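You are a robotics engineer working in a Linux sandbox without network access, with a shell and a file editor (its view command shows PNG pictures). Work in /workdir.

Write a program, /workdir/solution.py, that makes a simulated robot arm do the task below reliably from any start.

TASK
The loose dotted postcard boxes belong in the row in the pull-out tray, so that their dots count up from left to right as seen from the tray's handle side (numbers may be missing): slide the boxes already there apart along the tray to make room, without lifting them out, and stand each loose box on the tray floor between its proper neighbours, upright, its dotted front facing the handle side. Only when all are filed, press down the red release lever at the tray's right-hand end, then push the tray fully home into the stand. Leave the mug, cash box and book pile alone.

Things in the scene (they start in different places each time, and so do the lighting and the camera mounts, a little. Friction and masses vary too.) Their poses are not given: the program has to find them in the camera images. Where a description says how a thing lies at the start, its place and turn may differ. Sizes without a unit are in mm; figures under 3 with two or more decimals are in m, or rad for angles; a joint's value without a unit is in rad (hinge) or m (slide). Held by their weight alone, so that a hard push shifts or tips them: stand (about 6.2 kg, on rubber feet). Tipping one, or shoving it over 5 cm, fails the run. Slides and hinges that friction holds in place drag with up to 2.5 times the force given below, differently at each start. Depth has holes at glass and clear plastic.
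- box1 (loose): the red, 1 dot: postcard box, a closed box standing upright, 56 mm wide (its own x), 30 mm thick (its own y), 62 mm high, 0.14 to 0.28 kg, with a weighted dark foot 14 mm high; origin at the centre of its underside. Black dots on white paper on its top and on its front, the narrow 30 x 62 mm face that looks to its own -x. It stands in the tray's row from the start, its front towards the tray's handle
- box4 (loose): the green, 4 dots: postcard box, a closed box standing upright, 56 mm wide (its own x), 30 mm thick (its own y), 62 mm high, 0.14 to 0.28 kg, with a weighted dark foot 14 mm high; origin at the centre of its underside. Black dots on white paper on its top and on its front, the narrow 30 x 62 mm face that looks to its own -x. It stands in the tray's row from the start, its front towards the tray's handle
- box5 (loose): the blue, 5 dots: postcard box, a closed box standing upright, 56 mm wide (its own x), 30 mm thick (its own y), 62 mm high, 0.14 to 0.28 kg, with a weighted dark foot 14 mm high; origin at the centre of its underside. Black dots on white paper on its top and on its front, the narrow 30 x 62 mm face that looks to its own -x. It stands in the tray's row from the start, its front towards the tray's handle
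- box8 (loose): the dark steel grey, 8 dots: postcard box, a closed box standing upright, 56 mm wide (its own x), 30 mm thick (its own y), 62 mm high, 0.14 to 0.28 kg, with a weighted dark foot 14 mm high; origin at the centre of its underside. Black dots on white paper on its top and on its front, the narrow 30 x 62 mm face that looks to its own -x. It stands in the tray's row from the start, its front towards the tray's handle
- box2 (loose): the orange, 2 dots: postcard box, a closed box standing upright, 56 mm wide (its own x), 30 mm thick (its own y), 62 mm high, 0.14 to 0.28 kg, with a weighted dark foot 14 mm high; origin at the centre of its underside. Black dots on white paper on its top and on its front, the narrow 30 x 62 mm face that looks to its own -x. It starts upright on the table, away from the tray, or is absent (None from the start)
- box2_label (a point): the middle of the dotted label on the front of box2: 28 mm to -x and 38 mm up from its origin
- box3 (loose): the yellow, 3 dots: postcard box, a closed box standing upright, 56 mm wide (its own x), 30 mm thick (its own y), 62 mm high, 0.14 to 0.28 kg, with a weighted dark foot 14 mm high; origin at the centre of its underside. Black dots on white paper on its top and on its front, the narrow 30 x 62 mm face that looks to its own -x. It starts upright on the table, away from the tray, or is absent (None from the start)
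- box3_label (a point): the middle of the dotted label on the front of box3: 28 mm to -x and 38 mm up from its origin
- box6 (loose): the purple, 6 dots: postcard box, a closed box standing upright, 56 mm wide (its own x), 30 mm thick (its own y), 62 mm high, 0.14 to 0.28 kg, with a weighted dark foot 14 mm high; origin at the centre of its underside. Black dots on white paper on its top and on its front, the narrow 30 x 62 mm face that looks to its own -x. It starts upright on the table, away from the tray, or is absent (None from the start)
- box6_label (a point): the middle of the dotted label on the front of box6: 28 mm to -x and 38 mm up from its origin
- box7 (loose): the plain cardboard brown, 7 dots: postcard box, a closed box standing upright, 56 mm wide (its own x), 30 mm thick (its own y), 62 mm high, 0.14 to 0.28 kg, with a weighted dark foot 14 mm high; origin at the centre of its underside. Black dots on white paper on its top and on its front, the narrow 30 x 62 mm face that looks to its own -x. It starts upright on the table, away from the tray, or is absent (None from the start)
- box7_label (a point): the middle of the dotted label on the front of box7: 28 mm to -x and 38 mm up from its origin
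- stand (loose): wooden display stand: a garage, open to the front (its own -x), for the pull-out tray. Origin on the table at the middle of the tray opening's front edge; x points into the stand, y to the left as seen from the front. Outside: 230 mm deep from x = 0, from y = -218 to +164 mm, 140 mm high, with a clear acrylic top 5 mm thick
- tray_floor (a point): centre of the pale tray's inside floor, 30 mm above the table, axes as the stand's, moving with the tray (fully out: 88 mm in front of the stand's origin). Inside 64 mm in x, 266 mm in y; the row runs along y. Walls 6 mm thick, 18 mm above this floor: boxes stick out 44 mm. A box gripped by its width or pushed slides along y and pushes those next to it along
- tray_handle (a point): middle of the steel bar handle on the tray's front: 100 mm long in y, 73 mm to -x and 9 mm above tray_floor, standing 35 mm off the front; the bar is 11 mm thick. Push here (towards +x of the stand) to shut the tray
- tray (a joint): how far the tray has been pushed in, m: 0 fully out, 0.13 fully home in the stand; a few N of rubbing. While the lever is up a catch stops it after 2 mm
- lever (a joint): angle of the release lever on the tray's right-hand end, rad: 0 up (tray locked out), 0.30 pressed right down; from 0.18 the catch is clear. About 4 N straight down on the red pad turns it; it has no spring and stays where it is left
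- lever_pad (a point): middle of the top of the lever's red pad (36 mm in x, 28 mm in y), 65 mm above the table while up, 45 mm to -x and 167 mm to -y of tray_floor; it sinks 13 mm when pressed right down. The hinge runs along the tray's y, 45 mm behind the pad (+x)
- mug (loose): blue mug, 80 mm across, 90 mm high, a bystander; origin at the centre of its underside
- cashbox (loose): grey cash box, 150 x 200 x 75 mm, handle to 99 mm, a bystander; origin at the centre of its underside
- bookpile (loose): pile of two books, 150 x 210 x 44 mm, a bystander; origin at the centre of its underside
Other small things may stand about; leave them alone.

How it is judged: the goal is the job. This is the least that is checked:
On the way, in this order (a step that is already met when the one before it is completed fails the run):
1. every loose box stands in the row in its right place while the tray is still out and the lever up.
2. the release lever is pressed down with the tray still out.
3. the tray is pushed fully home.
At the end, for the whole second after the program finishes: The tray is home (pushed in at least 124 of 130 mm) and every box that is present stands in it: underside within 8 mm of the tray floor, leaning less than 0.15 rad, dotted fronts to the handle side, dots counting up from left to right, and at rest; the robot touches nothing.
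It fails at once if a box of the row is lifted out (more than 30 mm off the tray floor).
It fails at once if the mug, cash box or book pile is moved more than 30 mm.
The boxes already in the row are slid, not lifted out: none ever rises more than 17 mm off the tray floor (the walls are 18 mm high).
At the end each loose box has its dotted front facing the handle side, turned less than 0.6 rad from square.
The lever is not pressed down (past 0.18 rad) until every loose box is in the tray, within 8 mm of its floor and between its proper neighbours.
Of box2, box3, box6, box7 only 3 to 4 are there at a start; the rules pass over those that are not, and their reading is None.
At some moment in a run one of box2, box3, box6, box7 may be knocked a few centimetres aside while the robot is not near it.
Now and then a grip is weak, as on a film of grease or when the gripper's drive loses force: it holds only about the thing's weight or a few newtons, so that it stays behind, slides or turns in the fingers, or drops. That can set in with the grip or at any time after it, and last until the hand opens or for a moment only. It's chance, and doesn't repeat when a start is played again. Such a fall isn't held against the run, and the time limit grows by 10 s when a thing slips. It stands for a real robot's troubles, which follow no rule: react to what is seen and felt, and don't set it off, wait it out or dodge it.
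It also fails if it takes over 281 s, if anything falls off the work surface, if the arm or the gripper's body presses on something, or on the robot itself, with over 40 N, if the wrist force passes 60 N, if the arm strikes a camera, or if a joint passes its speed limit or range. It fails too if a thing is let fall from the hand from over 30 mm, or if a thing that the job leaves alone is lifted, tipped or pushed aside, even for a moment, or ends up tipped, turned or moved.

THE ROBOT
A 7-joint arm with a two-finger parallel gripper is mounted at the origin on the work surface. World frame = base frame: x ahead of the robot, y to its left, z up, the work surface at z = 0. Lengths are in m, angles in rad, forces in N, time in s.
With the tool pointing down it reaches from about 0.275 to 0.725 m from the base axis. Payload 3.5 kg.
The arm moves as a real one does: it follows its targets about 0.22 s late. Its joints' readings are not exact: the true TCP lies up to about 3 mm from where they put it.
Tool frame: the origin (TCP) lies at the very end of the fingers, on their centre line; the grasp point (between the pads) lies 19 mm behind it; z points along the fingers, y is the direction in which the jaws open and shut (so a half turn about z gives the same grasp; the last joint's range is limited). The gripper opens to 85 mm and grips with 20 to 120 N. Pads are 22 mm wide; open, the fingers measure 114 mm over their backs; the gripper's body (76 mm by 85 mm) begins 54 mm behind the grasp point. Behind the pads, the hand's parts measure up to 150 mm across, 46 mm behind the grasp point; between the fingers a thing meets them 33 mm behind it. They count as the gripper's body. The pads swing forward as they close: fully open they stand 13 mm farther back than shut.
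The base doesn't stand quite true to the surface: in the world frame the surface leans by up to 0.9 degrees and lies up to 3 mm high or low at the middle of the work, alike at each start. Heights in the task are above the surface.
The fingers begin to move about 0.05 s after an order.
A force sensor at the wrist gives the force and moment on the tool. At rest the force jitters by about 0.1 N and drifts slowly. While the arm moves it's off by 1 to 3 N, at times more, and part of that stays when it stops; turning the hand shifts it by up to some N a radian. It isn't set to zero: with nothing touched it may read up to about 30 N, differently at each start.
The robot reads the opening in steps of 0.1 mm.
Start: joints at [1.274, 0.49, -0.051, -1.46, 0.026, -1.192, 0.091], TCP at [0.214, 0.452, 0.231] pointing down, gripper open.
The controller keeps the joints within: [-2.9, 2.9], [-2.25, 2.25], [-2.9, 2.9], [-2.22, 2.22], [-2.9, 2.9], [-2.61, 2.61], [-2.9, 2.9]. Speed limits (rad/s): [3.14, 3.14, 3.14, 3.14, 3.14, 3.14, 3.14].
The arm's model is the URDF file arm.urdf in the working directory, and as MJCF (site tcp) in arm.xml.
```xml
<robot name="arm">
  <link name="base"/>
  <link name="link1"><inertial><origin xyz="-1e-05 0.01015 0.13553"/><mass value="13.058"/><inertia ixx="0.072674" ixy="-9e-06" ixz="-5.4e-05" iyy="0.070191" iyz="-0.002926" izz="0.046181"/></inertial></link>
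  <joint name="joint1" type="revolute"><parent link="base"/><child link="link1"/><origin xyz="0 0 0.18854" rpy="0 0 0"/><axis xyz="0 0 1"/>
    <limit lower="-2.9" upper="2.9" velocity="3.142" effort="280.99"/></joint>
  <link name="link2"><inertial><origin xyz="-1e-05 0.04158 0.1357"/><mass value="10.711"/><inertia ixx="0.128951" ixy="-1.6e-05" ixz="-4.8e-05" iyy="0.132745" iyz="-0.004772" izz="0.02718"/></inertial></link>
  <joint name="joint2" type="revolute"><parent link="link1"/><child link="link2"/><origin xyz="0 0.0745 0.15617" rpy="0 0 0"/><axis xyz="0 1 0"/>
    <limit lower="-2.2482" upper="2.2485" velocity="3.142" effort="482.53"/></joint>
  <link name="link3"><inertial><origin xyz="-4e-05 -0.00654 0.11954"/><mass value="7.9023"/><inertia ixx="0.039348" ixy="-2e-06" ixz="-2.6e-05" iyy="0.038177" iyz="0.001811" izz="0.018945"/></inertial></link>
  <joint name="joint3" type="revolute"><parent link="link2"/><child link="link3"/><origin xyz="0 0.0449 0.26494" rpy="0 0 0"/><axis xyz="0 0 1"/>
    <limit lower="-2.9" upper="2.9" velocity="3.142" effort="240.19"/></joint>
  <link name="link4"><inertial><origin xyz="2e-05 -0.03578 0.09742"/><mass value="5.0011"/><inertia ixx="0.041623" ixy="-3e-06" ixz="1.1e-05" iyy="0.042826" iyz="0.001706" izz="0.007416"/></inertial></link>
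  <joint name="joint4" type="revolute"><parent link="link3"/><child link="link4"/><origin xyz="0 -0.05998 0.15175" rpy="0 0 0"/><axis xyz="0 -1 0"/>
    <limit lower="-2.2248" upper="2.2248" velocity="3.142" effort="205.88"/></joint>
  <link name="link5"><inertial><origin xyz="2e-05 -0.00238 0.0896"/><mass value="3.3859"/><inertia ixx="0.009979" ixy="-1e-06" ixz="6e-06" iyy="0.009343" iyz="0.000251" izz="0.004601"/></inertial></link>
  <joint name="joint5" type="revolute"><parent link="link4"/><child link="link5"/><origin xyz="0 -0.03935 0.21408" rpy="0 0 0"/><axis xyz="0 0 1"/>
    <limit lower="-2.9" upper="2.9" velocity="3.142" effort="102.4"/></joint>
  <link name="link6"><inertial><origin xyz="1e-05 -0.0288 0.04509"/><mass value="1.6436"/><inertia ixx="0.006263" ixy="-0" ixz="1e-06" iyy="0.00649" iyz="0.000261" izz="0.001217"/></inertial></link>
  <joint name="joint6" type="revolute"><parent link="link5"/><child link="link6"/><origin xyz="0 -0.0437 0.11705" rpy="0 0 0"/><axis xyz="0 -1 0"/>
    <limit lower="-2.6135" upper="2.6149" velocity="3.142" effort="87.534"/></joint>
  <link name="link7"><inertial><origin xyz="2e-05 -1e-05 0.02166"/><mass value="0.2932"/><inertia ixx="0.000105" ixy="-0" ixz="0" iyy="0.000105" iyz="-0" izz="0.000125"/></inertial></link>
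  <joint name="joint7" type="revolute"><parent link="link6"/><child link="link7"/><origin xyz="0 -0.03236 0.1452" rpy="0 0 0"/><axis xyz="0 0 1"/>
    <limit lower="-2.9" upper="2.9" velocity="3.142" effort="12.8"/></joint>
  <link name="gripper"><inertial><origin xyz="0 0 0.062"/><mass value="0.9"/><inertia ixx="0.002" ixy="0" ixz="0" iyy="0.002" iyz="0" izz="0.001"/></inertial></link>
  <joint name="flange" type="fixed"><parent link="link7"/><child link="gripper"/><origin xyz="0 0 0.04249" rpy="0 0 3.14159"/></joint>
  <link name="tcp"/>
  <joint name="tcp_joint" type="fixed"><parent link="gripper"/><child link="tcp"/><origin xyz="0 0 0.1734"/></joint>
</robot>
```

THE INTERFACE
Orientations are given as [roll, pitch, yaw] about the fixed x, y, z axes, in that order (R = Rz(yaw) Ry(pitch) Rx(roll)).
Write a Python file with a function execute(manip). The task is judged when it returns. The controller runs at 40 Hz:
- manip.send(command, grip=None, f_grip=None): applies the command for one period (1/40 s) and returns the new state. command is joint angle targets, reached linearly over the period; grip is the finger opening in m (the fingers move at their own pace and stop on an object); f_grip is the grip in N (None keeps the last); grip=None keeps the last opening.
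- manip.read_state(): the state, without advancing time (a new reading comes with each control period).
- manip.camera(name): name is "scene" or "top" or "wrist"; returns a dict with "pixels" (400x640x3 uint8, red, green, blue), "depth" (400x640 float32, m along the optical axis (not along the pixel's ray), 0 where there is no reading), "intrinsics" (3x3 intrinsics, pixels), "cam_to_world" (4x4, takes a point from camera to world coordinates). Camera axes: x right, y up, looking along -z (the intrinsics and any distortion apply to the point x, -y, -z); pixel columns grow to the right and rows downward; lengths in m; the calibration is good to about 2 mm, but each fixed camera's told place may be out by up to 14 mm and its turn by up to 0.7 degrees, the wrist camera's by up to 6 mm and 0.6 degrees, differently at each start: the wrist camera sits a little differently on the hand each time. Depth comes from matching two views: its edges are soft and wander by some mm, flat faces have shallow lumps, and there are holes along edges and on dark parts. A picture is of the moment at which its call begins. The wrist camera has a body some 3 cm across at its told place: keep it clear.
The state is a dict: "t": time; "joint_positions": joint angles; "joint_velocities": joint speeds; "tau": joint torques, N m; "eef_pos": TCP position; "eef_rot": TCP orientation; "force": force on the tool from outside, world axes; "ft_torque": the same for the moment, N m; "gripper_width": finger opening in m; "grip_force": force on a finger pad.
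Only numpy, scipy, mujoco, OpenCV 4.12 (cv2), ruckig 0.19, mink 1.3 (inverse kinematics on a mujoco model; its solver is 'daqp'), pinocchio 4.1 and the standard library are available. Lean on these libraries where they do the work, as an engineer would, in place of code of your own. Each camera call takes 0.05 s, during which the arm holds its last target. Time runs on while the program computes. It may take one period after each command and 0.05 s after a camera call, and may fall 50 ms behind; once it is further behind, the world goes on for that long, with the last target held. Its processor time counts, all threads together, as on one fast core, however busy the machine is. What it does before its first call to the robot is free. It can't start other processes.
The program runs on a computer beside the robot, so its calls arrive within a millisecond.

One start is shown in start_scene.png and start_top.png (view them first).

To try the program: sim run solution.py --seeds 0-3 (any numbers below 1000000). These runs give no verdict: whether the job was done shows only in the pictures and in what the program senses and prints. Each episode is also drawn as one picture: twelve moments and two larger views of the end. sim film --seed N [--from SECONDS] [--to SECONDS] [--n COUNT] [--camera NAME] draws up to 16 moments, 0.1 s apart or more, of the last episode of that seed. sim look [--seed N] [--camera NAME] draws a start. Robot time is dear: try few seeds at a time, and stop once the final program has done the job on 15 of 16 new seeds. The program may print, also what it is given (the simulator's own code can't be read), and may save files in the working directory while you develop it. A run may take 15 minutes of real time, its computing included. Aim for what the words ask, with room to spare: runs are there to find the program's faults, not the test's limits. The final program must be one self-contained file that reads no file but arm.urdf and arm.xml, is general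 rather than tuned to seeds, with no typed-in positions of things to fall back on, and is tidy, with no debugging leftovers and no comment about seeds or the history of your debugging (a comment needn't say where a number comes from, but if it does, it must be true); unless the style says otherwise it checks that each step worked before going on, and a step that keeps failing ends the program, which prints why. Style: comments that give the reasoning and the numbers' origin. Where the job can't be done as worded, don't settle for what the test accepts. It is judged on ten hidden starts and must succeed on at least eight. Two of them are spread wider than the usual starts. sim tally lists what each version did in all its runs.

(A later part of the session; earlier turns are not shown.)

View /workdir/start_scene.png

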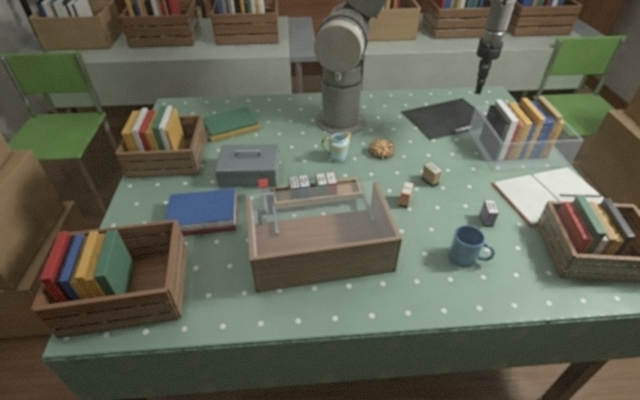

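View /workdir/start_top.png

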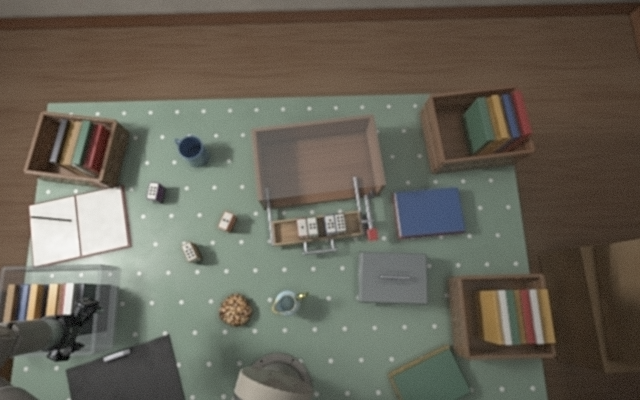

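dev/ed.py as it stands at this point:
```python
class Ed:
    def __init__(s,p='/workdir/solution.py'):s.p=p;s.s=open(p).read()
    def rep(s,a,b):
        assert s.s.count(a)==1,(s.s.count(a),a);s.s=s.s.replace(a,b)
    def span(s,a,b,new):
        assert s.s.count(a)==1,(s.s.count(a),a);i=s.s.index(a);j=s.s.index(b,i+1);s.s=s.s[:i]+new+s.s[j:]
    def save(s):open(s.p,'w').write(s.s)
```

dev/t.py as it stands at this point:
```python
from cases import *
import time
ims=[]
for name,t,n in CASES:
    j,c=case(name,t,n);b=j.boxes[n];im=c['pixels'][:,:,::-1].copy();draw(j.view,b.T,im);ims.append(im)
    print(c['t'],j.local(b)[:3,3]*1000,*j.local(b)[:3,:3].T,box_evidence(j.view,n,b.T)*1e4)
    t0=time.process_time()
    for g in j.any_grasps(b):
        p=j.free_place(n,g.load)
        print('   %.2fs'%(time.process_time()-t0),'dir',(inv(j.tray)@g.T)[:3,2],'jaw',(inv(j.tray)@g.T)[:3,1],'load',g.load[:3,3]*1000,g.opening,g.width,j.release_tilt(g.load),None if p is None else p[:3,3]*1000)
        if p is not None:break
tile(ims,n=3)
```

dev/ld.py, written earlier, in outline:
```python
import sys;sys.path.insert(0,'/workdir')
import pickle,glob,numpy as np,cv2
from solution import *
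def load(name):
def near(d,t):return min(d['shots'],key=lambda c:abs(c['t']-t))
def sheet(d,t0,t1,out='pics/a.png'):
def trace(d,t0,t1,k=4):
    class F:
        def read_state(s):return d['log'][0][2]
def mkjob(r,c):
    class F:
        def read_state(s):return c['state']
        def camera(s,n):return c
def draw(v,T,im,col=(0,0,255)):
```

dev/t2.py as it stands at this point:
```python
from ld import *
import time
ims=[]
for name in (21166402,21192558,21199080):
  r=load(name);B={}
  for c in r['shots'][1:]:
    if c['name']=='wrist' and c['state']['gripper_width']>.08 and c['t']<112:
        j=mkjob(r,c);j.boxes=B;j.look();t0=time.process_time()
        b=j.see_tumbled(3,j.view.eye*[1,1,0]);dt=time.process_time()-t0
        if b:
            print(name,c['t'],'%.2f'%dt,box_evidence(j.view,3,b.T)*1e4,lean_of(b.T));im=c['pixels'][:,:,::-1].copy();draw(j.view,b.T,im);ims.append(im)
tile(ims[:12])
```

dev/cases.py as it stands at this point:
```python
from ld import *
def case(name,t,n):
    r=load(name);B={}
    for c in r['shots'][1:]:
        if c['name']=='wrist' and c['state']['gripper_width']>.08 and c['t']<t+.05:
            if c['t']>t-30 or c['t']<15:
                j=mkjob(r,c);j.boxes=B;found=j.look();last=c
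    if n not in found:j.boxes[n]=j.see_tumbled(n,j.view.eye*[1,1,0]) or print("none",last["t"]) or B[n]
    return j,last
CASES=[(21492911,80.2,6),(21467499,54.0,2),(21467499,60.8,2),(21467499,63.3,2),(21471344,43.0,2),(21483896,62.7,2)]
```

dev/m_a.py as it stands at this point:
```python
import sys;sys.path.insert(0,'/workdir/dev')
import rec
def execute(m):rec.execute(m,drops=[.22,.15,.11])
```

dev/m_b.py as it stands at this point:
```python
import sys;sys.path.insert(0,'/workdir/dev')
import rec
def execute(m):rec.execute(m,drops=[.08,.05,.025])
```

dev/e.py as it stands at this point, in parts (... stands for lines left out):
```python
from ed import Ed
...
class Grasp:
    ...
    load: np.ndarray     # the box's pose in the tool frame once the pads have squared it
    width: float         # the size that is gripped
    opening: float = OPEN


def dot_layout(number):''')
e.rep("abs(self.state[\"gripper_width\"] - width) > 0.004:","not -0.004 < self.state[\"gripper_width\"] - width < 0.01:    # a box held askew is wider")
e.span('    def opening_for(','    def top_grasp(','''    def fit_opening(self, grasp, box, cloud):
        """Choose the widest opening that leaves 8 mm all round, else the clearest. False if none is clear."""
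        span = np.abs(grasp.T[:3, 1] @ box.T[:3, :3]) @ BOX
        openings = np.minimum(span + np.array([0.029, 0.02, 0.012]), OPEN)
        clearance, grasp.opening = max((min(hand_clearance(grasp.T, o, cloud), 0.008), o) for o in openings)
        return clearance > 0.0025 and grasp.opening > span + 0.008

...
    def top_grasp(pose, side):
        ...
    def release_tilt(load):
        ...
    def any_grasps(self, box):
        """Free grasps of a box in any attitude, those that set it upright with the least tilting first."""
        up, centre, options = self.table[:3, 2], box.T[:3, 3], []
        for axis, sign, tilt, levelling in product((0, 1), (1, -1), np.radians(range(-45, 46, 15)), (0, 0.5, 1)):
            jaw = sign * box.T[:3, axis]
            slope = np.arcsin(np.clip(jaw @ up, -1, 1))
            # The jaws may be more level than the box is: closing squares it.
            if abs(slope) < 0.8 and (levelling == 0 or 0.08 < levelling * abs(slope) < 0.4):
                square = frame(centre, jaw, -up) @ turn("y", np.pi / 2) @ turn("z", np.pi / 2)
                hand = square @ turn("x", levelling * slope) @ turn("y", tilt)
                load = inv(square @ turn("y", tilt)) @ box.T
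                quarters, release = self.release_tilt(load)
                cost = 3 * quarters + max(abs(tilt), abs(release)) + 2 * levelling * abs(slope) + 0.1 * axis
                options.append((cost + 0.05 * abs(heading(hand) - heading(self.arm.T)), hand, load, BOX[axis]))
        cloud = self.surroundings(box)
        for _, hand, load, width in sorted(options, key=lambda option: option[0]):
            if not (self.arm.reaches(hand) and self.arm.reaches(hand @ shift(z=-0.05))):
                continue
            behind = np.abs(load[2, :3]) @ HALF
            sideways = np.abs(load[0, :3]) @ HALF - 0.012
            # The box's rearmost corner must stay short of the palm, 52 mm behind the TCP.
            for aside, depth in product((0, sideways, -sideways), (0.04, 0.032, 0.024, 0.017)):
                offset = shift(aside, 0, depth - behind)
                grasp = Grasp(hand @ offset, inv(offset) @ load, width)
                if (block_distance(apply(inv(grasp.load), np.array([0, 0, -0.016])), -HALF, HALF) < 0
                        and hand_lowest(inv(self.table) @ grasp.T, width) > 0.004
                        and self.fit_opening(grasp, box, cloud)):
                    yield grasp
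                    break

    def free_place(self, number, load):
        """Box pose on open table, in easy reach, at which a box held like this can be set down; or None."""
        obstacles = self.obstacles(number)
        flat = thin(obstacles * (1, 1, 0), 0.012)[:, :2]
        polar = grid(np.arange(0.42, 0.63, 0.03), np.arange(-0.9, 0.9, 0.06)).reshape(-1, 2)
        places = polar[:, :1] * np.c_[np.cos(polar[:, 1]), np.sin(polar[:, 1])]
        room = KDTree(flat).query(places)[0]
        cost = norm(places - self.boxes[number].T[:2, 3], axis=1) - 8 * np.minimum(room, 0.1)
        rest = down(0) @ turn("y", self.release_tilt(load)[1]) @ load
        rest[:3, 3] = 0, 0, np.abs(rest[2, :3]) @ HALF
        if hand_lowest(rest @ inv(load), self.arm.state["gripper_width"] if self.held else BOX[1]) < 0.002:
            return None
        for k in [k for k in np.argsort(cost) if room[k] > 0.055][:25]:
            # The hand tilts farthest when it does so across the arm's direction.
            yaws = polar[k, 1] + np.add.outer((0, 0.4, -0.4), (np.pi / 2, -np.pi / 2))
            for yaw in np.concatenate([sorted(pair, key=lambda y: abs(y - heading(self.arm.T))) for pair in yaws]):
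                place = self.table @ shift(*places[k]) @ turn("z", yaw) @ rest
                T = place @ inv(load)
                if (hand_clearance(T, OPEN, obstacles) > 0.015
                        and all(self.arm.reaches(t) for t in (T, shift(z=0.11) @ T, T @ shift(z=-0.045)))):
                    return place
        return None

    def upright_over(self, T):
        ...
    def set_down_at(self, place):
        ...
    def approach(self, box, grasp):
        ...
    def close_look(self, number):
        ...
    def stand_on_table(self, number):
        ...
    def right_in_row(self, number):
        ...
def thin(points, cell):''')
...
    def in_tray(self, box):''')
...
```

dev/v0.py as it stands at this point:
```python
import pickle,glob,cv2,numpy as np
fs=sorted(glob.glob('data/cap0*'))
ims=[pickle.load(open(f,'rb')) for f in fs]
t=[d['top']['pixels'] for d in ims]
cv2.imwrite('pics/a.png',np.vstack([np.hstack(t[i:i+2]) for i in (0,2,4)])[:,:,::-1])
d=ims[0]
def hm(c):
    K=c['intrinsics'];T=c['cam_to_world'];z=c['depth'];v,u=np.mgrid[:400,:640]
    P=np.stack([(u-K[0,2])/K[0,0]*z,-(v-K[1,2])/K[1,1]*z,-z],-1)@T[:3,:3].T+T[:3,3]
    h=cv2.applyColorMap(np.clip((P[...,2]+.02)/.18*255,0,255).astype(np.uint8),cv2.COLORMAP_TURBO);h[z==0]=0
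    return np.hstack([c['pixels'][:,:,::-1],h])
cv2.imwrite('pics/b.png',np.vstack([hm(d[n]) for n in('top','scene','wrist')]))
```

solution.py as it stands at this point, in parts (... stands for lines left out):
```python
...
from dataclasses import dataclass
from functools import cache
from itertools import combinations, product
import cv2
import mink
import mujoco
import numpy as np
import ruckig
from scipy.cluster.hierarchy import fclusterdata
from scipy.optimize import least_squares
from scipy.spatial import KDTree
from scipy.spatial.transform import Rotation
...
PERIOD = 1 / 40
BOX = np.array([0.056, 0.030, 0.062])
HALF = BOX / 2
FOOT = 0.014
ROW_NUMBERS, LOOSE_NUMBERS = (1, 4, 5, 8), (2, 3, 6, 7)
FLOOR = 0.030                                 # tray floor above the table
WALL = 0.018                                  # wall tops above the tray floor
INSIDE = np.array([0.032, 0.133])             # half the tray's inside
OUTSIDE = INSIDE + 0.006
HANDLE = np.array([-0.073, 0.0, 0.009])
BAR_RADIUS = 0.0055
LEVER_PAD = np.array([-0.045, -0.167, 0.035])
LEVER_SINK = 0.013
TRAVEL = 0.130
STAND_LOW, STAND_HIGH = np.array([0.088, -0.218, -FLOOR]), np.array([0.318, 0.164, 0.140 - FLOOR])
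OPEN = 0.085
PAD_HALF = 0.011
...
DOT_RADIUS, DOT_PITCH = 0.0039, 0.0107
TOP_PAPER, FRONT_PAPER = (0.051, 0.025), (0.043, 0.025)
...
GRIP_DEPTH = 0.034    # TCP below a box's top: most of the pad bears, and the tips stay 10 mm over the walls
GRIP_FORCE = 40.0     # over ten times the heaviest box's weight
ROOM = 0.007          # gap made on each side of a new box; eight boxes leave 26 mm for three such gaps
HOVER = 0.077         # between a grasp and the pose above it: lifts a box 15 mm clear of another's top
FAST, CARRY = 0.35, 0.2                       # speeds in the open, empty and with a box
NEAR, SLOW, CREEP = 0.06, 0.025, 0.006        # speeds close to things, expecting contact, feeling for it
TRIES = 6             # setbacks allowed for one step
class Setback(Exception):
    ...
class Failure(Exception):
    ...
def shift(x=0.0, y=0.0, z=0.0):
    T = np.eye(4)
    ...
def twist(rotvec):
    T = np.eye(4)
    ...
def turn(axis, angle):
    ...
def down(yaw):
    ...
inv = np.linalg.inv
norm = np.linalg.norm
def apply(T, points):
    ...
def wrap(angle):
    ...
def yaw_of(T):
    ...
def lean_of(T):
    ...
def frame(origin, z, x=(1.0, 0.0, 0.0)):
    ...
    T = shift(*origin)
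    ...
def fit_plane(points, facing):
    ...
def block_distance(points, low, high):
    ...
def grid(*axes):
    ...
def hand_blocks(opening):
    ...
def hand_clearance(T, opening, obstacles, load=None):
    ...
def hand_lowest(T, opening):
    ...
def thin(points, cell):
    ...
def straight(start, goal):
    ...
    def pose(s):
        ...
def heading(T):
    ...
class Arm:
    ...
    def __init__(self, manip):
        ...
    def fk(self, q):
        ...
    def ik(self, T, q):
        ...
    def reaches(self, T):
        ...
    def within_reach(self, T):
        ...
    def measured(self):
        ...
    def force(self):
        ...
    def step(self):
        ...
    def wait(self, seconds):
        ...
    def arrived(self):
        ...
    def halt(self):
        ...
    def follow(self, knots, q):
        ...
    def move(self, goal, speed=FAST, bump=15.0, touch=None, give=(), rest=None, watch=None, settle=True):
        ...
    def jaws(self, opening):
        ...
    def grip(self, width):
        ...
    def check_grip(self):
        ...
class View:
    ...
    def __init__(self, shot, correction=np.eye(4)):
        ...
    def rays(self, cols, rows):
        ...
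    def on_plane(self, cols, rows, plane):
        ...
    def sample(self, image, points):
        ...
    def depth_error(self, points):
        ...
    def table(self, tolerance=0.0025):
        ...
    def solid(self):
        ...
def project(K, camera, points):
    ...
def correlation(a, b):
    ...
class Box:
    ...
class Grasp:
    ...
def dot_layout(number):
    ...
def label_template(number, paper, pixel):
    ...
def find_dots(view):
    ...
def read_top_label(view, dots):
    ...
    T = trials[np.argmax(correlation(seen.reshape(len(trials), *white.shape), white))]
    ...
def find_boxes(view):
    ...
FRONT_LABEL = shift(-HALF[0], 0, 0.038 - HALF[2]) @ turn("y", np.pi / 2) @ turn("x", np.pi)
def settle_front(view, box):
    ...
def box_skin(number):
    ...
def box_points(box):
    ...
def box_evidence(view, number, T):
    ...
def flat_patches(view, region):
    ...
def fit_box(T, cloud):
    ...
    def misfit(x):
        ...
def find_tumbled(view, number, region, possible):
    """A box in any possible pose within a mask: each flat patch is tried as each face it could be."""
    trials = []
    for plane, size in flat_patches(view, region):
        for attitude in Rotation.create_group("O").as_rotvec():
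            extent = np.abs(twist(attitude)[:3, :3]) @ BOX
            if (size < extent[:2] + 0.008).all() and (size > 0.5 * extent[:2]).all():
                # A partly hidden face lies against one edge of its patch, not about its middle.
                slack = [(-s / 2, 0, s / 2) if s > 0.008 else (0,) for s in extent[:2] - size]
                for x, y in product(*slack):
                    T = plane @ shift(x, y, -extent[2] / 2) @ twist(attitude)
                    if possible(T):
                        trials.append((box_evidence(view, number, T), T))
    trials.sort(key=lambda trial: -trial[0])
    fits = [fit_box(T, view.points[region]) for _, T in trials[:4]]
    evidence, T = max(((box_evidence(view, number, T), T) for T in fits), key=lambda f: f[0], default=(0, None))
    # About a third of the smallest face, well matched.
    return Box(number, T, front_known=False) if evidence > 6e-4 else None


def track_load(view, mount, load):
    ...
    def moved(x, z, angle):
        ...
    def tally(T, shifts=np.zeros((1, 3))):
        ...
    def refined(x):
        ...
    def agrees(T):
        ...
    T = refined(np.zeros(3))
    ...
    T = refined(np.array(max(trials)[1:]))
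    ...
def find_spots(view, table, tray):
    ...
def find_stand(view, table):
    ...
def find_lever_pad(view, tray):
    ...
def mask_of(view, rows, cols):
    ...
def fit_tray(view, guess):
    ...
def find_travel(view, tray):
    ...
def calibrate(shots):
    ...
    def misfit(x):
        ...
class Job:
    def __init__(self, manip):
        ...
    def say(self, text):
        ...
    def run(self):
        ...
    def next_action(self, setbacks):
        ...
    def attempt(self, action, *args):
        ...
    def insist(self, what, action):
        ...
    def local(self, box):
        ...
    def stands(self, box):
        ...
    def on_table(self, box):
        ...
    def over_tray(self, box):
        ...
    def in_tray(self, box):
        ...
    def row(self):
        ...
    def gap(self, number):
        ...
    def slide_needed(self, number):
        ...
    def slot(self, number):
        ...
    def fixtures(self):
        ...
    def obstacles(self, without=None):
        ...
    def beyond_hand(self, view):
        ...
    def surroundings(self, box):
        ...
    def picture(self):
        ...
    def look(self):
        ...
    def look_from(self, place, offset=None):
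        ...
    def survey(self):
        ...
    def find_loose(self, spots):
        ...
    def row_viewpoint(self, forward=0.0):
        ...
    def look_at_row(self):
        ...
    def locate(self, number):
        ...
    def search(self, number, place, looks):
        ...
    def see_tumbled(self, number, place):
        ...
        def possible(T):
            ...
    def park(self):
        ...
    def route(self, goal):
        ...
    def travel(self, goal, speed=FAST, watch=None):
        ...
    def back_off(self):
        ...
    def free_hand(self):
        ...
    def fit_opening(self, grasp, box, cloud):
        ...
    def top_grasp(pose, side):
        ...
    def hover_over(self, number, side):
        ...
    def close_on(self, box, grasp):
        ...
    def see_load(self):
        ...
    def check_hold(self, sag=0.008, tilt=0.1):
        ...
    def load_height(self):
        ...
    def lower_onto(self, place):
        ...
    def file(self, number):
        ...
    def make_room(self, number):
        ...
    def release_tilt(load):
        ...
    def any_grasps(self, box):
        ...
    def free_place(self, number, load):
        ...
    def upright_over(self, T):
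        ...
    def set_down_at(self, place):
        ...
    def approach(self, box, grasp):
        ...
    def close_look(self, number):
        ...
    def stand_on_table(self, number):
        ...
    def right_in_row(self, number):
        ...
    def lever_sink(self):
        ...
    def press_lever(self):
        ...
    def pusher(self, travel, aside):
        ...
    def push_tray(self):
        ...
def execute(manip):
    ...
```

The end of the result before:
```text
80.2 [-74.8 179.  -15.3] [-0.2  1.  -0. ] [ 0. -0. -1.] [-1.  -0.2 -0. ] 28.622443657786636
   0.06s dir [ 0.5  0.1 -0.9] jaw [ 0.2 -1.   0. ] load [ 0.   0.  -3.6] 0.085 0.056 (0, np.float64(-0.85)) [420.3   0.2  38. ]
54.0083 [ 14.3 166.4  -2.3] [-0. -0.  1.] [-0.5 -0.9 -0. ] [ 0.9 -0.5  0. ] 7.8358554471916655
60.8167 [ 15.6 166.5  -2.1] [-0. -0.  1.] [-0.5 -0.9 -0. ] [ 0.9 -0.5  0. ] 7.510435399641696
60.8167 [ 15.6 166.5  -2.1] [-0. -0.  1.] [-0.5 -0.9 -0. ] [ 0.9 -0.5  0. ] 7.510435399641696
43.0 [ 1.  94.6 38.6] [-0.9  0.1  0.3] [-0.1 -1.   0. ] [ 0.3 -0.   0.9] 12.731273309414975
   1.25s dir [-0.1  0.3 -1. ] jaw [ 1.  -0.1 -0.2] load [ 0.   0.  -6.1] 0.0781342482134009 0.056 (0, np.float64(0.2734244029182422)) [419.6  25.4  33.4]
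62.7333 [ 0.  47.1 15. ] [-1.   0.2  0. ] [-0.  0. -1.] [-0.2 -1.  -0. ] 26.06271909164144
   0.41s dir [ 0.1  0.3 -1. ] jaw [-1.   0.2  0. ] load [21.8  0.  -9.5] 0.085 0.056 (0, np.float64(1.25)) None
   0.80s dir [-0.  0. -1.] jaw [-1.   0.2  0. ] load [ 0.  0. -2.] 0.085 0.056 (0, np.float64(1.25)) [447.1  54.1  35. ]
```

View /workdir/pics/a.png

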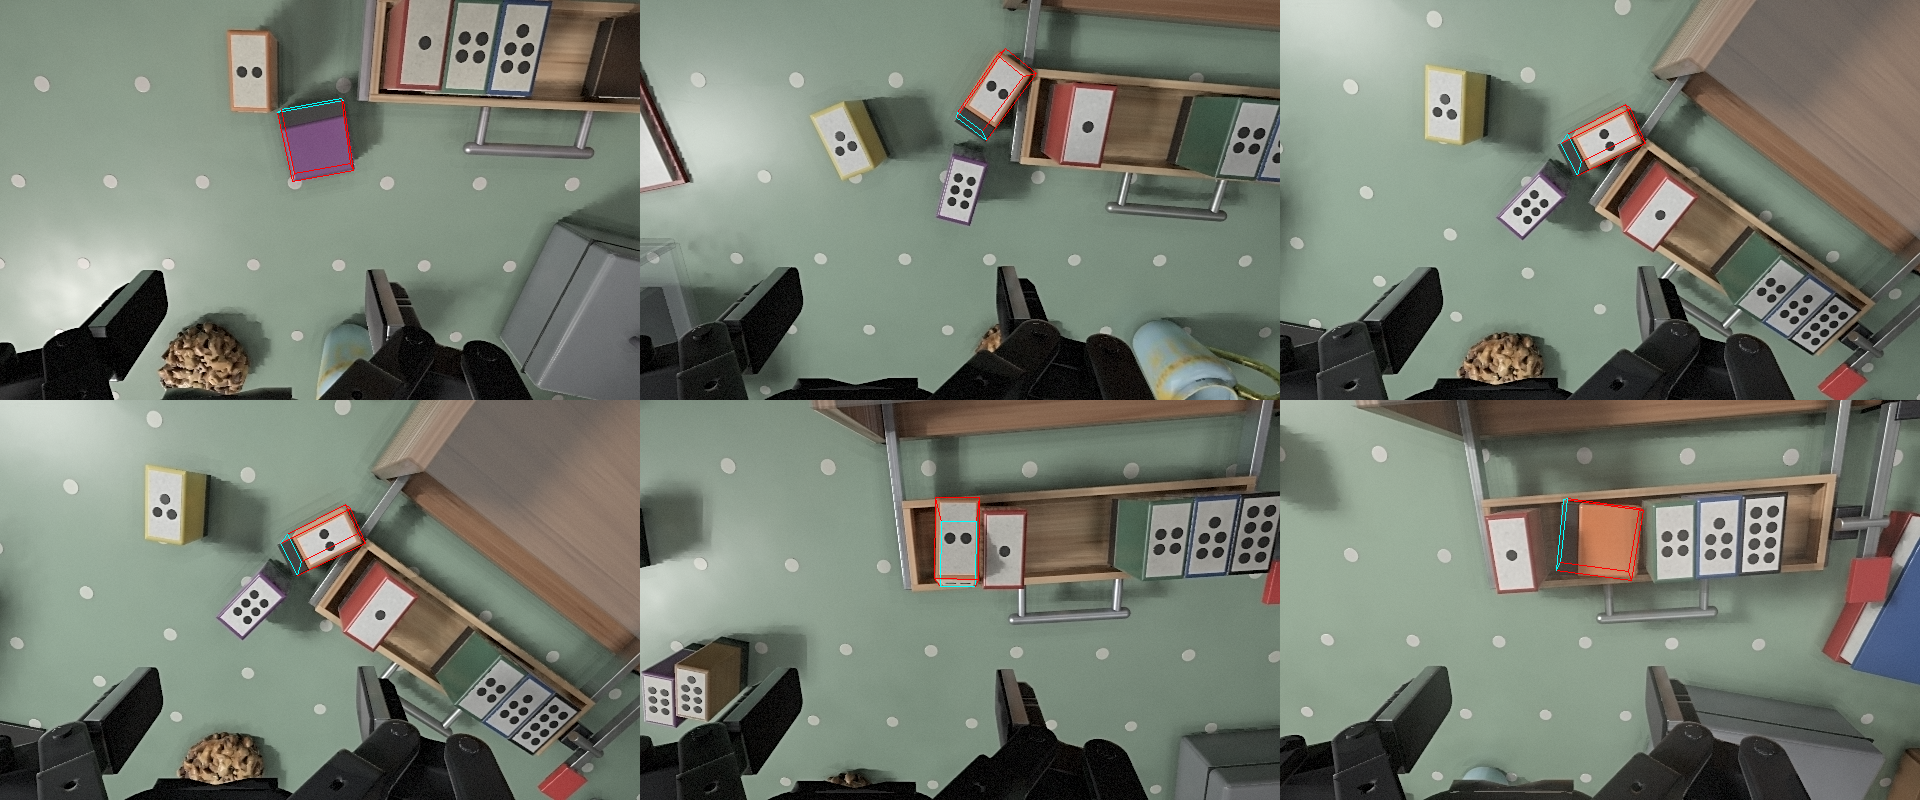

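```bash
cd /workdir; cat > dev/e.py <<'E'
from ed import Ed
e=Ed()
e.span("        for _, hand, load, width in sorted(options","    def free_place(",'''        options.sort(key=lambda option: option[0])
        # Depth is how far behind the TCP the box's rearmost corner lies; the palm is at 52 mm.
        # A grip with the very tips is the last resort.
        for depths, (_, hand, load, width) in product(((0.04, 0.032, 0.024), (0.017, 0.009)), options):
            if not (self.arm.reaches(hand) and self.arm.reaches(hand @ shift(z=-0.05))):
                continue
            sideways, _, behind = np.abs(load[:3, :3]) @ HALF - (PAD_HALF, 0, 0)
            for aside, depth in product((0, sideways, -sideways), depths):
                offset = shift(aside, 0, depth - behind)
                grasp = Grasp(hand @ offset, inv(offset) @ load, width)
                pad = apply(inv(grasp.load), np.array([0, 0, -min(0.016, 0.8 * depth)]))
                if (block_distance(pad, -HALF, HALF) < 0 and hand_lowest(inv(self.table) @ grasp.T, width) > 0.004
                        and self.fit_opening(grasp, box, cloud)):
                    yield grasp
                    break

''')
e.rep("evidence > 6e-4","evidence > 3e-4")
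e.save()
E
python3 dev/e.py; python3 dev/t.py; cat > dev/t2.py <<'E'
from ld import *
ims=[]
for name in (21166402,21192558,21199080,21168432):
  r=load(name);B={}
  for c in r['shots'][1:]:
    if c['name']=='wrist' and c['state']['gripper_width']>.08 and c['t']<112:
        j=mkjob(r,c);j.boxes=B;j.look()
        for o in list(B.values()):B[o.number+10]=o
        j.boxes={k:v for k,v in B.items() if k>10};b=j.see_tumbled(2,j.view.eye*[1,1,0])
        if b and lean_of(b.T)>.2:
            print(name,c['t'],box_evidence(j.view,2,b.T)*1e4,lean_of(b.T));im=c['pixels'][:,:,::-1].copy();draw(j.view,b.T,im);ims.append(im)
if ims:tile(ims[:9],'pics/b.png')
E
python3 dev/t2.py
```

```text
80.2 [-74.8 179.  -15.3] [-0.2  1.  -0. ] [ 0. -0. -1.] [-1.  -0.2 -0. ] 28.622443657786636
   0.06s dir [ 0.5  0.1 -0.9] jaw [ 0.2 -1.   0. ] load [ 0.   0.  -3.6] 0.085 0.056 (0, np.float64(-0.85)) [420.3   0.2  38. ]
54.0083 [ 14.3 166.4  -2.3] [-0. -0.  1.] [-0.5 -0.9 -0. ] [ 0.9 -0.5  0. ] 7.8358554471916655
60.8167 [ 15.6 166.5  -2.1] [-0. -0.  1.] [-0.5 -0.9 -0. ] [ 0.9 -0.5  0. ] 7.510435399641696
60.8167 [ 15.6 166.5  -2.1] [-0. -0.  1.] [-0.5 -0.9 -0. ] [ 0.9 -0.5  0. ] 7.510435399641696
43.0 [ 1.  94.6 38.6] [-0.9  0.1  0.3] [-0.1 -1.   0. ] [ 0.3 -0.   0.9] 12.731273309414975
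   1.08s dir [-0.1  0.3 -1. ] jaw [ 1.  -0.1 -0.2] load [ 0.   0.  -6.1] 0.0781342482134009 0.056 (0, np.float64(0.2734244029182422)) [419.6  25.4  33.4]
62.7333 [ 0.  47.1 15. ] [-1.   0.2  0. ] [-0.  0. -1.] [-0.2 -1.  -0. ] 26.06271909164144
   0.42s dir [ 0.1  0.3 -1. ] jaw [-1.   0.2  0. ] load [22.8  0.  -9.5] 0.085 0.056 (0, np.float64(1.25)) None
   0.78s dir [ 0.1  0.3 -1. ] jaw [ 1.  -0.2 -0. ] load [-22.8   0.   -9.5] 0.085 0.056 (1, np.float64(0.26045673499765876)) [408.1 -99.7  17.5]
21166402 43.7583 5.854613028412424 1.5677749534775538
```

```bash
cd /workdir; sed -i 's/evidence > 3e-4/evidence > 6e-4/; s/((0.04, 0.032, 0.024), (0.017, 0.009))/((0.04, 0.032, 0.024, 0.017), (0.009,))/' solution.py; cat > dev/t2.py <<'E'
from cases import *
j,c=case(21467499,60.8,2);b=j.boxes[2];cl=j.surroundings(b)
sq=frame(b.T[:3,3],b.T[:3,1],-j.table[:3,2])@turn('y',np.pi/2)@turn('z',np.pi/2)
for s in (0,np.pi):
 for aside in (0,.02,-.02):
  for d in (.017,.009):
    T=sq@turn('z',s)@shift(aside,0,d-.028);L=apply(inv(T),cl);g=np.array([block_distance(L,*k) for k in hand_blocks(.042)]);i=np.argsort(g.min(0))[3]
    print(s,aside,d,g[:,i].argmin(),'%.1f'%(g[:,i].min()*1000),apply(inv(j.tray),cl[i])*1000,j.arm.reaches(T))
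E
python3 dev/t2.py
```

```text
0 0 0.017 2 -6.5 [  1.6 119.5  57.9] True
0 0 0.009 2 -2.5 [  1.6 115.5  61.9] True
0 0.02 0.017 2 -10.5 [ 21.5 118.5  62.1] True
0 0.02 0.009 2 -4.2 [ 13.5 110.9  63.7] True
0 -0.02 0.017 0 -0.4 [-10.5 140.   11.2] True
0 -0.02 0.009 0 0.6 [-10. 139.  18.] True
3.141592653589793 0 0.017 2 -6.5 [  1.6 119.5  57.9] True
3.141592653589793 0 0.009 2 -2.5 [  1.6 115.5  61.9] True
3.141592653589793 0.02 0.017 1 -0.4 [-10.5 140.   11.2] True
3.141592653589793 0.02 0.009 1 0.6 [-10. 139.  18.] True
3.141592653589793 -0.02 0.017 2 -10.5 [ 21.5 118.5  62.1] True
3.141592653589793 -0.02 0.009 2 -4.2 [ 13.5 110.9  63.7] True
```

```bash
cd /workdir; cat > dev/e.py <<'E'
from ed import Ed
e=Ed()
e.rep("def fit_opening(self, grasp, box, cloud):","def fit_opening(self, grasp, box, cloud, least=0.0025):")
e.rep("return clearance > 0.0025 and","return clearance > least and")
e.rep('''        # A grip with the very tips is the last resort.
        for depths, (_, hand, load, width) in product(((0.04, 0.032, 0.024, 0.017), (0.009,)), options):''','''        # The last resort is a grip with the very tips, or with no room to spare.
        passes = ((0.04, 0.032, 0.024, 0.017), 0.0025), ((0.017, 0.009), 0.0)
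        for (depths, least), (_, hand, load, width) in product(passes, options):''')
e.rep("and self.fit_opening(grasp, box, cloud)):","and self.fit_opening(grasp, box, cloud, least)):")
e.save()
E
python3 dev/e.py; python3 dev/t.py | cut -c1-150; (sim run dev/m_a.py --seeds 6,7 > a.log 2>&1 &  sim run dev/m_b.py --seeds 8,9 > b.log 2>&1; wait); cat a.log b.log | grep -v "  tray \["; rm a.log b.log
```

```text
80.2 [-74.8 179.  -15.3] [-0.2  1.  -0. ] [ 0. -0. -1.] [-1.  -0.2 -0. ] 28.622443657786636
   0.06s dir [ 0.5  0.1 -0.9] jaw [ 0.2 -1.   0. ] load [ 0.   0.  -3.6] 0.085 0.056 (0, np.float64(-0.85)) [420.3   0.2  38. ]
54.0083 [ 14.3 166.4  -2.3] [-0. -0.  1.] [-0.5 -0.9 -0. ] [ 0.9 -0.5  0. ] 7.8358554471916655
   1.36s dir [ 0.  0. -1.] jaw [-0.5 -0.9 -0. ] load [20.2  0.  11.2] 0.04200000000000002 0.03 (0, np.float64(1.25)) None
   1.40s dir [ 0.  0. -1.] jaw [0.5 0.9 0. ] load [-20.2   0.   11.2] 0.04200000000000003 0.03 (1, np.float64(0.006116558354647861)) [332.1 257.7  28.
60.8167 [ 15.6 166.5  -2.1] [-0. -0.  1.] [-0.5 -0.9 -0. ] [ 0.9 -0.5  0. ] 7.510435399641696
   1.55s dir [ 0.  0. -1.] jaw [-0.5 -0.9 -0. ] load [20.4  0.  19.4] 0.04200000000000004 0.03 (0, np.float64(1.25)) None
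   1.60s dir [ 0.  0. -1.] jaw [0.5 0.9 0. ] load [-20.4  -0.   19.4] 0.04200000000000003 0.03 (1, np.float64(0.013733497181118715)) [332.1 257.7  28.
60.8167 [ 15.6 166.5  -2.1] [-0. -0.  1.] [-0.5 -0.9 -0. ] [ 0.9 -0.5  0. ] 7.510435399641696
   1.56s dir [ 0.  0. -1.] jaw [-0.5 -0.9 -0. ] load [20.4  0.  19.4] 0.04200000000000004 0.03 (0, np.float64(1.25)) None
   1.62s dir [ 0.  0. -1.] jaw [0.5 0.9 0. ] load [-20.4  -0.   19.4] 0.04200000000000003 0.03 (1, np.float64(0.013733497181118715)) [332.1 257.7  28.
43.0 [ 1.  94.6 38.6] [-0.9  0.1  0.3] [-0.1 -1.   0. ] [ 0.3 -0.   0.9] 12.731273309414975
   1.26s dir [-0.1  0.3 -1. ] jaw [ 1.  -0.1 -0.2] load [ 0.   0.  -6.1] 0.0781342482134009 0.056 (0, np.float64(0.2734244029182422)) [419.6  25.4  33
62.7333 [ 0.  47.1 15. ] [-1.   0.2  0. ] [-0.  0. -1.] [-0.2 -1.  -0. ] 26.06271909164144
   0.42s dir [ 0.1  0.3 -1. ] jaw [-1.   0.2  0. ] load [22.8  0.  -9.5] 0.085 0.056 (0, np.float64(1.25)) None
   0.81s dir [-0.  0. -1.] jaw [-1.   0.2  0. ] load [ 0.  0. -2.] 0.085 0.056 (0, np.float64(1.25)) [447.1  54.1  35. ]
seed 6: ran (218.08 s, 14.36 s of it while the program computed)
  peaks (forces smoothed over 0.04 s; joint_speed as a share of its limit): {'wrist_N': 7.84, 'joint_speed': 0.54}
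  printed:
    [ 11.2 s] loose boxes: [2, 6, 7]
          load t=18.8 True [  0.7   0.  -33.2] tilt [1.4 0.  0. ] F [-10.2  26.5   3.9] g 13 w 55.8
    [ 20.6 s] box 4 slid -48 mm
    [ 25.5 s] setback: box 2 has moved
       DROP 0.22 t 37.7 [  2.5 265.2 107.4]
          load t=37.8 True [ -0.    0.  -33.1] tilt [0.3 0.  0. ] F [-10.1  24.9   3.1] g 0 w 57.7
          load t=38.1 False [ -0.    0.  -33.1] tilt [0.3 0.  0. ] F [-10.9  25.8   2.6] g 0 w 56.5
    [ 38.1 s] setback: box 2 is not seen in the hand
    [ 57.2 s] box 5 slid +76 mm
    [ 67.2 s] box 8 slid -12 mm
    [ 78.3 s] setback: the grip is weak (8 N)
          load t=79.0 True [ -1.1   0.  -22. ] tilt [0.3 0.  0. ] F [-10.1  25.    2.4] g 8 w 55.7
       DROP 0.15 t 91.5 [-38.5 160.  107.5]
          load t=91.8 False [ -0.3   0.  -33.4] tilt [0.1 0.  0. ] F [-9.9 25.5  2.4] g 0 w 60.2
    [ 91.8 s] setback: box 6 is not seen in the hand
    [ 99.3 s] box 6 found by its shape, leaning 89 degrees
       DROP 0.11 t 111.5 [ -9.   77.  106.3]
          load t=111.7 True [ -0.8   0.  -18.5] tilt [2.5 0.  0. ] F [-10.2  25.6   3.6] g 0 w 65.9
    [111.7 s] setback: box 7 has shifted in the fingers
    [130.9 s] setback: box 4 is not to be found
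    [145.1 s] setback: box 4 is not to be found
    [159.2 s] setback: box 4 is not to be found
    [173.3 s] setback: box 4 is not to be found
    [187.3 s] setback: box 4 is not to be found
    [201.4 s] setback: box 4 is not to be found
    [215.6 s] setback: box 4 is not to be found
    Traceback (most recent call last):
      File "/workdir/dev/rec.py", line 39, in execute
        try:(body or S.Job.run)(job)
            ~~~~~~~~~~~~~~~~~~~^^^^^
      File "/workdir/solution.py", line 902, in run
        raise Failure(f"box {number} gave trouble {setbacks[number]} times")
    solution.Failure: box 4 gave trouble 7 times
    
    data/run_22077521
seed 7: ran (277.82 s, 9.8 s of it while the program computed)
  peaks (forces smoothed over 0.04 s; joint_speed as a share of its limit): {'wrist_N': 11.61, 'joint_speed': 0.54}
  printed:
    [ 11.6 s] loose boxes: [2, 3, 6, 7]
    [ 23.2 s] box 4 slid -86 mm
       DROP 0.22 t 35.8 [-17.8 276.8 107.8]
          load t=36.0 False [ -0.4   0.  -33.4] tilt [-0.2  0.   0. ] F [  4.5 -17.1   0.9] g 0 w 65.9
    [ 36.0 s] setback: box 2 is not seen in the hand
       DROP 0.15 t 48.5 [-36.7 209.1 105.9]
          load t=48.7 True [1.3 0.  4.1] tilt [0.9 0.  0. ] F [  5.6 -15.5   1.1] g 0 w 65.8
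    [ 48.7 s] setback: box 2 has shifted in the fingers
    [ 53.8 s] box 2 found by its shape, leaning 91 degrees
       DROP 0.11 t 62.2 [-13.6 134.4 106.5]
          load t=62.4 True [-10.7   0.  -17. ] tilt [-5.5  0.   0. ] F [  4.8 -17.4   2.5] g 0 w 65.8
    [ 62.4 s] setback: box 3 has shifted in the fingers
    [ 69.8 s] box 3 found by its shape, leaning 70 degrees
    [ 71.2 s] box 3 found by its shape, leaning 70 degrees
          load t=83.4 True [-21.1  -0.  -29.5] tilt [-36.7  -0.   -0. ] F [  5.2 -17.9   0.1] g 47 w 55.2
    [ 89.0 s] box 3 set down on open table
    [107.8 s] box 3 set in the row
    [119.2 s] box 5 slid +66 mm
    [130.1 s] box 8 slid -20 mm
    [134.5 s] no room for the fingers at box 6
          load t=147.6 True [  0.4   0.  -39.2] tilt [ 0.4  0.  57.3] F [  5.  -18.   -0.5] g 29 w 29.6
    [153.2 s] box 6 set down on open table
    [169.7 s] box 6 set in the row
    [190.5 s] box 7 set in the row
    [194.5 s] box 2 found by its shape, leaning 90 degrees
          load t=208.8 True [-51.7  -0.   19.8] tilt [-57.3  -0.   -1. ] F [  5.1 -17.8  -0.2] g 40 w 28.1
    [214.3 s] box 2 set down on open table
    [218.5 s] box 2 found by its shape, leaning 90 degrees
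    [219.6 s] box 2 found by its shape, leaning 90 degrees
          load t=233.2 True [-22.9  -0.  -19.3] tilt [-40.1  -0.  -40.9] F [  4.9 -17.6  -0.1] g 44 w 29.4
    [239.1 s] box 2 set down on open table
    [255.0 s] box 3 slid -48 mm
          load t=264.4 True [ -0.2   0.  -26.7] tilt [-0.3  0.   0. ] F [  5.7 -17.2  -0.5] g 51 w 55.1
          load t=264.7 True [ -0.    0.  -26.7] tilt [-0.2  0.   0. ] F [  5.6 -16.5  -1. ] g 51 w 55.1
          load t=265.0 True [ -0.    0.  -26.6] tilt [0. 0. 0.] F [  5.6 -16.9  -0.2] g 51 w 55.1
          load t=265.2 True [  0.    0.  -26.6] tilt [-0.  0.  0.] F [  4.5 -16.9  -0.5] g 51 w 55.1
          load t=265.5 True [ -0.    0.  -26.7] tilt [-0.2  0.   0. ] F [  4.8 -17.3  -1. ] g 51 w 55.1
          load t=265.7 True [ -0.2   0.  -26.6] tilt [-0.3  0.   0. ] F [  5.8 -18.   -0.3] g 51 w 55.1
          load t=266.0 True [ -0.1   0.  -26.6] tilt [-0.2  0.   0. ] F [  5.2 -18.   -0.1] g 51 w 55.1
          load t=266.2 True [ -0.    0.  -26.7] tilt [-0.2  0.   0. ] F [  5.4 -17.7  -0.1] g 51 w 55.1
          load t=266.4 True [ -0.1   0.  -26.6] tilt [-0.3  0.   0. ] F [  5.2 -17.7  -0. ] g 51 w 55.1
          load t=270.1 True [ -0.1   0.  -26.7] tilt [-0.6  0.   0. ] F [  3.1 -17.3   8.8] g 52 w 55.1
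    [271.5 s] box 2 set in the row
    [273.5 s] all filed: [1, 2, 3, 4, 5, 6, 7, 8]
    Traceback (most recent call last):
      File "/workdir/dev/rec.py", line 39, in execute
        try:(body or S.Job.run)(job)
            ~~~~~~~~~~~~~~~~~~~^^^^^
      File "/workdir/solution.py", line 906, in run
        self.insist("press the lever", self.press_lever)
        ~~~~~~~~~~~^^^^^^^^^^^^^^^^^^^^^^^^^^^^^^^^^^^^^
      File "/workdir/solution.py", line 945, in insist
        if not any(self.attempt(action) for _ in range(TRIES)):
               ~~~^^^^^^^^^^^^^^^^^^^^^^^^^^^^^^^^^^^^^^^^^^^^
      File "/workdir/solution.py", line 945, in <genexpr>
        if not any(self.attempt(action) for _ in range(TRIES)):
                   ~~~~~~~~~~~~^^^^^^^^
      File "/workdir/solution.py", line 932, in attempt
        action(*args)
        ~~~~~~^^^^^^^
      File "/workdir/solution.py", line 1529, in press_lever
        self.travel(tip @ shift(z=-0.07))
        ~~~~~~~~~~~^^^^^^^^^^^^^^^^^^^^^^
      File "/workdir/solution.py", line 1227, in travel
        self.arm.move(T, speed, watch=watch, settle=T is goal)
        ~~~~~~~~~~~~~^^^^^^^^^^^^^^^^^^^^^^^^^^^^^^^^^^^^^^^^^
      File "/workdir/solution.py", line 314, in move
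        self.step()
        ~~~~~~~~~^^
      File "/workdir/solution.py", line 255, in step
        self.state = self.manip.send(self.q, grip=self.opening, f_grip=GRIP_FORCE)
                     ~~~~~~~~~~~~~~~^^^^^^^^^^^^^^^^^^^^^^^^^^^^^^^^^^^^^^^^^^^^^^
      File "/workdir/dev/rec.py", line 11, in send
        if s.log and 276<s.log[-1][2]['t']:raise TimeoutError
                                           ^^^^^^^^^^^^^^^^^^
    TimeoutError
    
    data/run_22156803
seed 6 drawn, picture: /workdir/pics/film_24_6.png
seed 7 drawn, picture: /workdir/pics/film_24_7.png
2 run
seed 8: ran (261.32 s, 12.03 s of it while the program computed)
  peaks (forces smoothed over 0.04 s; joint_speed as a share of its limit): {'wrist_N': 33.9, 'joint_speed': 0.54}
  printed:
    [ 12.5 s] loose boxes: [2, 3, 6, 7]
    [ 23.9 s] box 4 slid -85 mm
       DROP 0.08 t 37.1 [-11.3  94.  107. ]
          load t=37.3 True [  8.4   0.  -16.8] tilt [1.9 0.  0. ] F [-0.5  1.7 15.6] g 0 w 65.9
    [ 37.3 s] setback: box 2 has shifted in the fingers
    [ 58.8 s] box 2 set down on open table
       DROP 0.05 t 69.8 [-37.6  51.  104.3]
          load t=70.0 True [32.5  0.  -3.2] tilt [32.8  0.   0. ] F [ 0.7  2.3 16.7] g 0 w 65.9
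    [ 70.0 s] setback: box 2 has shifted in the fingers
    [ 76.3 s] box 2 found by its shape, leaning 89 degrees
    [ 77.8 s] box 2 found by its shape, leaning 89 degrees
          load t=92.9 True [-30.4   0.   -0.1] tilt [-57.3  -0.    0. ] F [-0.1  0.8 13.9] g 42 w 55.2
    [ 97.6 s] box 2 set down on open table
    [101.2 s] box 2 found by its shape, leaning 89 degrees
       DROP 0.025 t 112.2 [  1.2   7.3 107.2]
          load t=112.5 False [ -0.6   0.  -33.3] tilt [-0.3  0.   0. ] F [-0.2  0.6 15.9] g 0 w 66.0
    [112.5 s] setback: box 3 is not seen in the hand
    [126.5 s] box 5 slid +85 mm
          load t=137.4 True [ -0.7   0.  -29.3] tilt [-0.6  0.   0. ] F [ 0.3  0.8 13.8] g 47 w 55.1
          load t=138.6 True [ -0.7   0.  -29.3] tilt [-0.5  0.   0. ] F [-0.1  0.6 14.1] g 47 w 55.1
          load t=138.8 True [ -0.9   0.  -29.4] tilt [-0.7  0.   0. ] F [-1.1  2.4 13.7] g 47 w 55.1
          load t=139.1 True [ -0.5   0.  -29.3] tilt [-0.2  0.   0. ] F [ 0.1  0.  13.4] g 47 w 55.1
          load t=139.3 True [ -0.9   0.  -29.4] tilt [-0.9  0.   0. ] F [-0.4  1.3 14.2] g 47 w 55.1
          load t=139.6 True [ -0.7   0.  -29.3] tilt [-0.7  0.   0. ] F [-0.2  1.  14. ] g 47 w 55.1
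          load t=139.8 True [ -0.7   0.  -29.4] tilt [-0.6  0.   0. ] F [-0.5  0.6 13.5] g 47 w 55.1
          load t=140.1 True [ -0.6   0.  -29.4] tilt [-0.5  0.   0. ] F [-0.4  1.5 13.3] g 47 w 55.1
          load t=140.3 True [ -1.    0.  -29.3] tilt [-1.2  0.   0. ] F [ 1.   1.7 13. ] g 47 w 55.1
          load t=140.6 True [ -0.8   0.  -29.4] tilt [-1.  0.  0.] F [ 0.6  1.7 14.4] g 47 w 55.1
          load t=140.8 True [ -0.7   0.  -29.4] tilt [-0.6  0.   0. ] F [-0.8  0.8 12.5] g 47 w 55.1
          load t=141.1 True [ -0.8   0.  -29.3] tilt [-0.8  0.   0. ] F [-0.7  1.1 14. ] g 47 w 55.1
          load t=141.3 True [ -0.7   0.  -29.4] tilt [-0.7  0.   0. ] F [ 0.4  0.7 13.6] g 47 w 55.1
          load t=141.6 True [ -0.6   0.  -29.4] tilt [-0.3  0.   0. ] F [ 0.1  1.2 13.4] g 47 w 55.1
          load t=141.8 True [ -0.6   0.  -29.3] tilt [-0.5  0.   0. ] F [ 0.3  0.7 13.8] g 47 w 55.1
          load t=142.1 True [ -0.6   0.  -29.4] tilt [-0.4  0.   0. ] F [-0.   0.9 13.8] g 47 w 55.1
          load t=142.1 True [ -0.5   0.  -29.4] tilt [-0.2  0.   0. ] F [-0.   0.9 13.8] g 47 w 55.1
          load t=145.8 True [ -0.7   0.  -29.4] tilt [-0.2  0.   0. ] F [-1.9  1.8 22.1] g 48 w 55.1
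    [147.3 s] box 6 set in the row
    [165.9 s] box 7 set in the row
    [169.7 s] box 2 found by its shape, leaning 89 degrees
          load t=181.4 True [-27.4   0.  -17.5] tilt [-49.7  -0.    0. ] F [-0.   0.8 14. ] g 42 w 55.0
    [187.7 s] box 2 set down on open table
    [203.8 s] box 3 slid -29 mm
    [213.9 s] box 1 slid +19 mm
    [231.8 s] box 2 set in the row
    [233.8 s] all filed: [1, 2, 3, 4, 5, 6, 7, 8]
    [245.1 s] lever down by 13.6 mm
    [259.5 s] tray home: 129.0 mm in
    data/run_22166337
seed 9: ran (123.02 s, 10.74 s of it while the program computed)
  peaks (forces smoothed over 0.04 s; joint_speed as a share of its limit): {'wrist_N': 9.35, 'joint_speed': 0.54}
  printed:
    [ 12.8 s] loose boxes: [2, 3, 6, 7]
    [ 23.9 s] box 4 slid -84 mm
       DROP 0.08 t 37.9 [ -6.4 147.5 105.6]
          load t=38.0 True [  8.5   0.  -18.2] tilt [7.1 0.  0. ] F [-10.5  -5.4 -14.1] g 0 w 64.6
    [ 38.0 s] setback: box 2 has shifted in the fingers
    [ 55.5 s] box 2 found by its shape, leaning 3 degrees
    [ 58.1 s] setback: box 2 is not where it was
    [ 70.6 s] setback: box 2 is not to be found
    [ 83.2 s] setback: box 2 is not to be found
    [ 95.7 s] setback: box 2 is not to be found
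    [108.3 s] setback: box 2 is not to be found
    [120.8 s] setback: box 2 is not to be found
    Traceback (most recent call last):
      File "/workdir/dev/rec.py", line 39, in execute
        try:(body or S.Job.run)(job)
            ~~~~~~~~~~~~~~~~~~~^^^^^
      File "/workdir/solution.py", line 902, in run
        raise Failure(f"box {number} gave trouble {setbacks[number]} times")
    solution.Failure: box 2 gave trouble 7 times
    
    data/run_21926237
seed 8 drawn, picture: /workdir/pics/film_26_8.png
seed 9 drawn, picture: /workdir/pics/film_26_9.png
2 run
```

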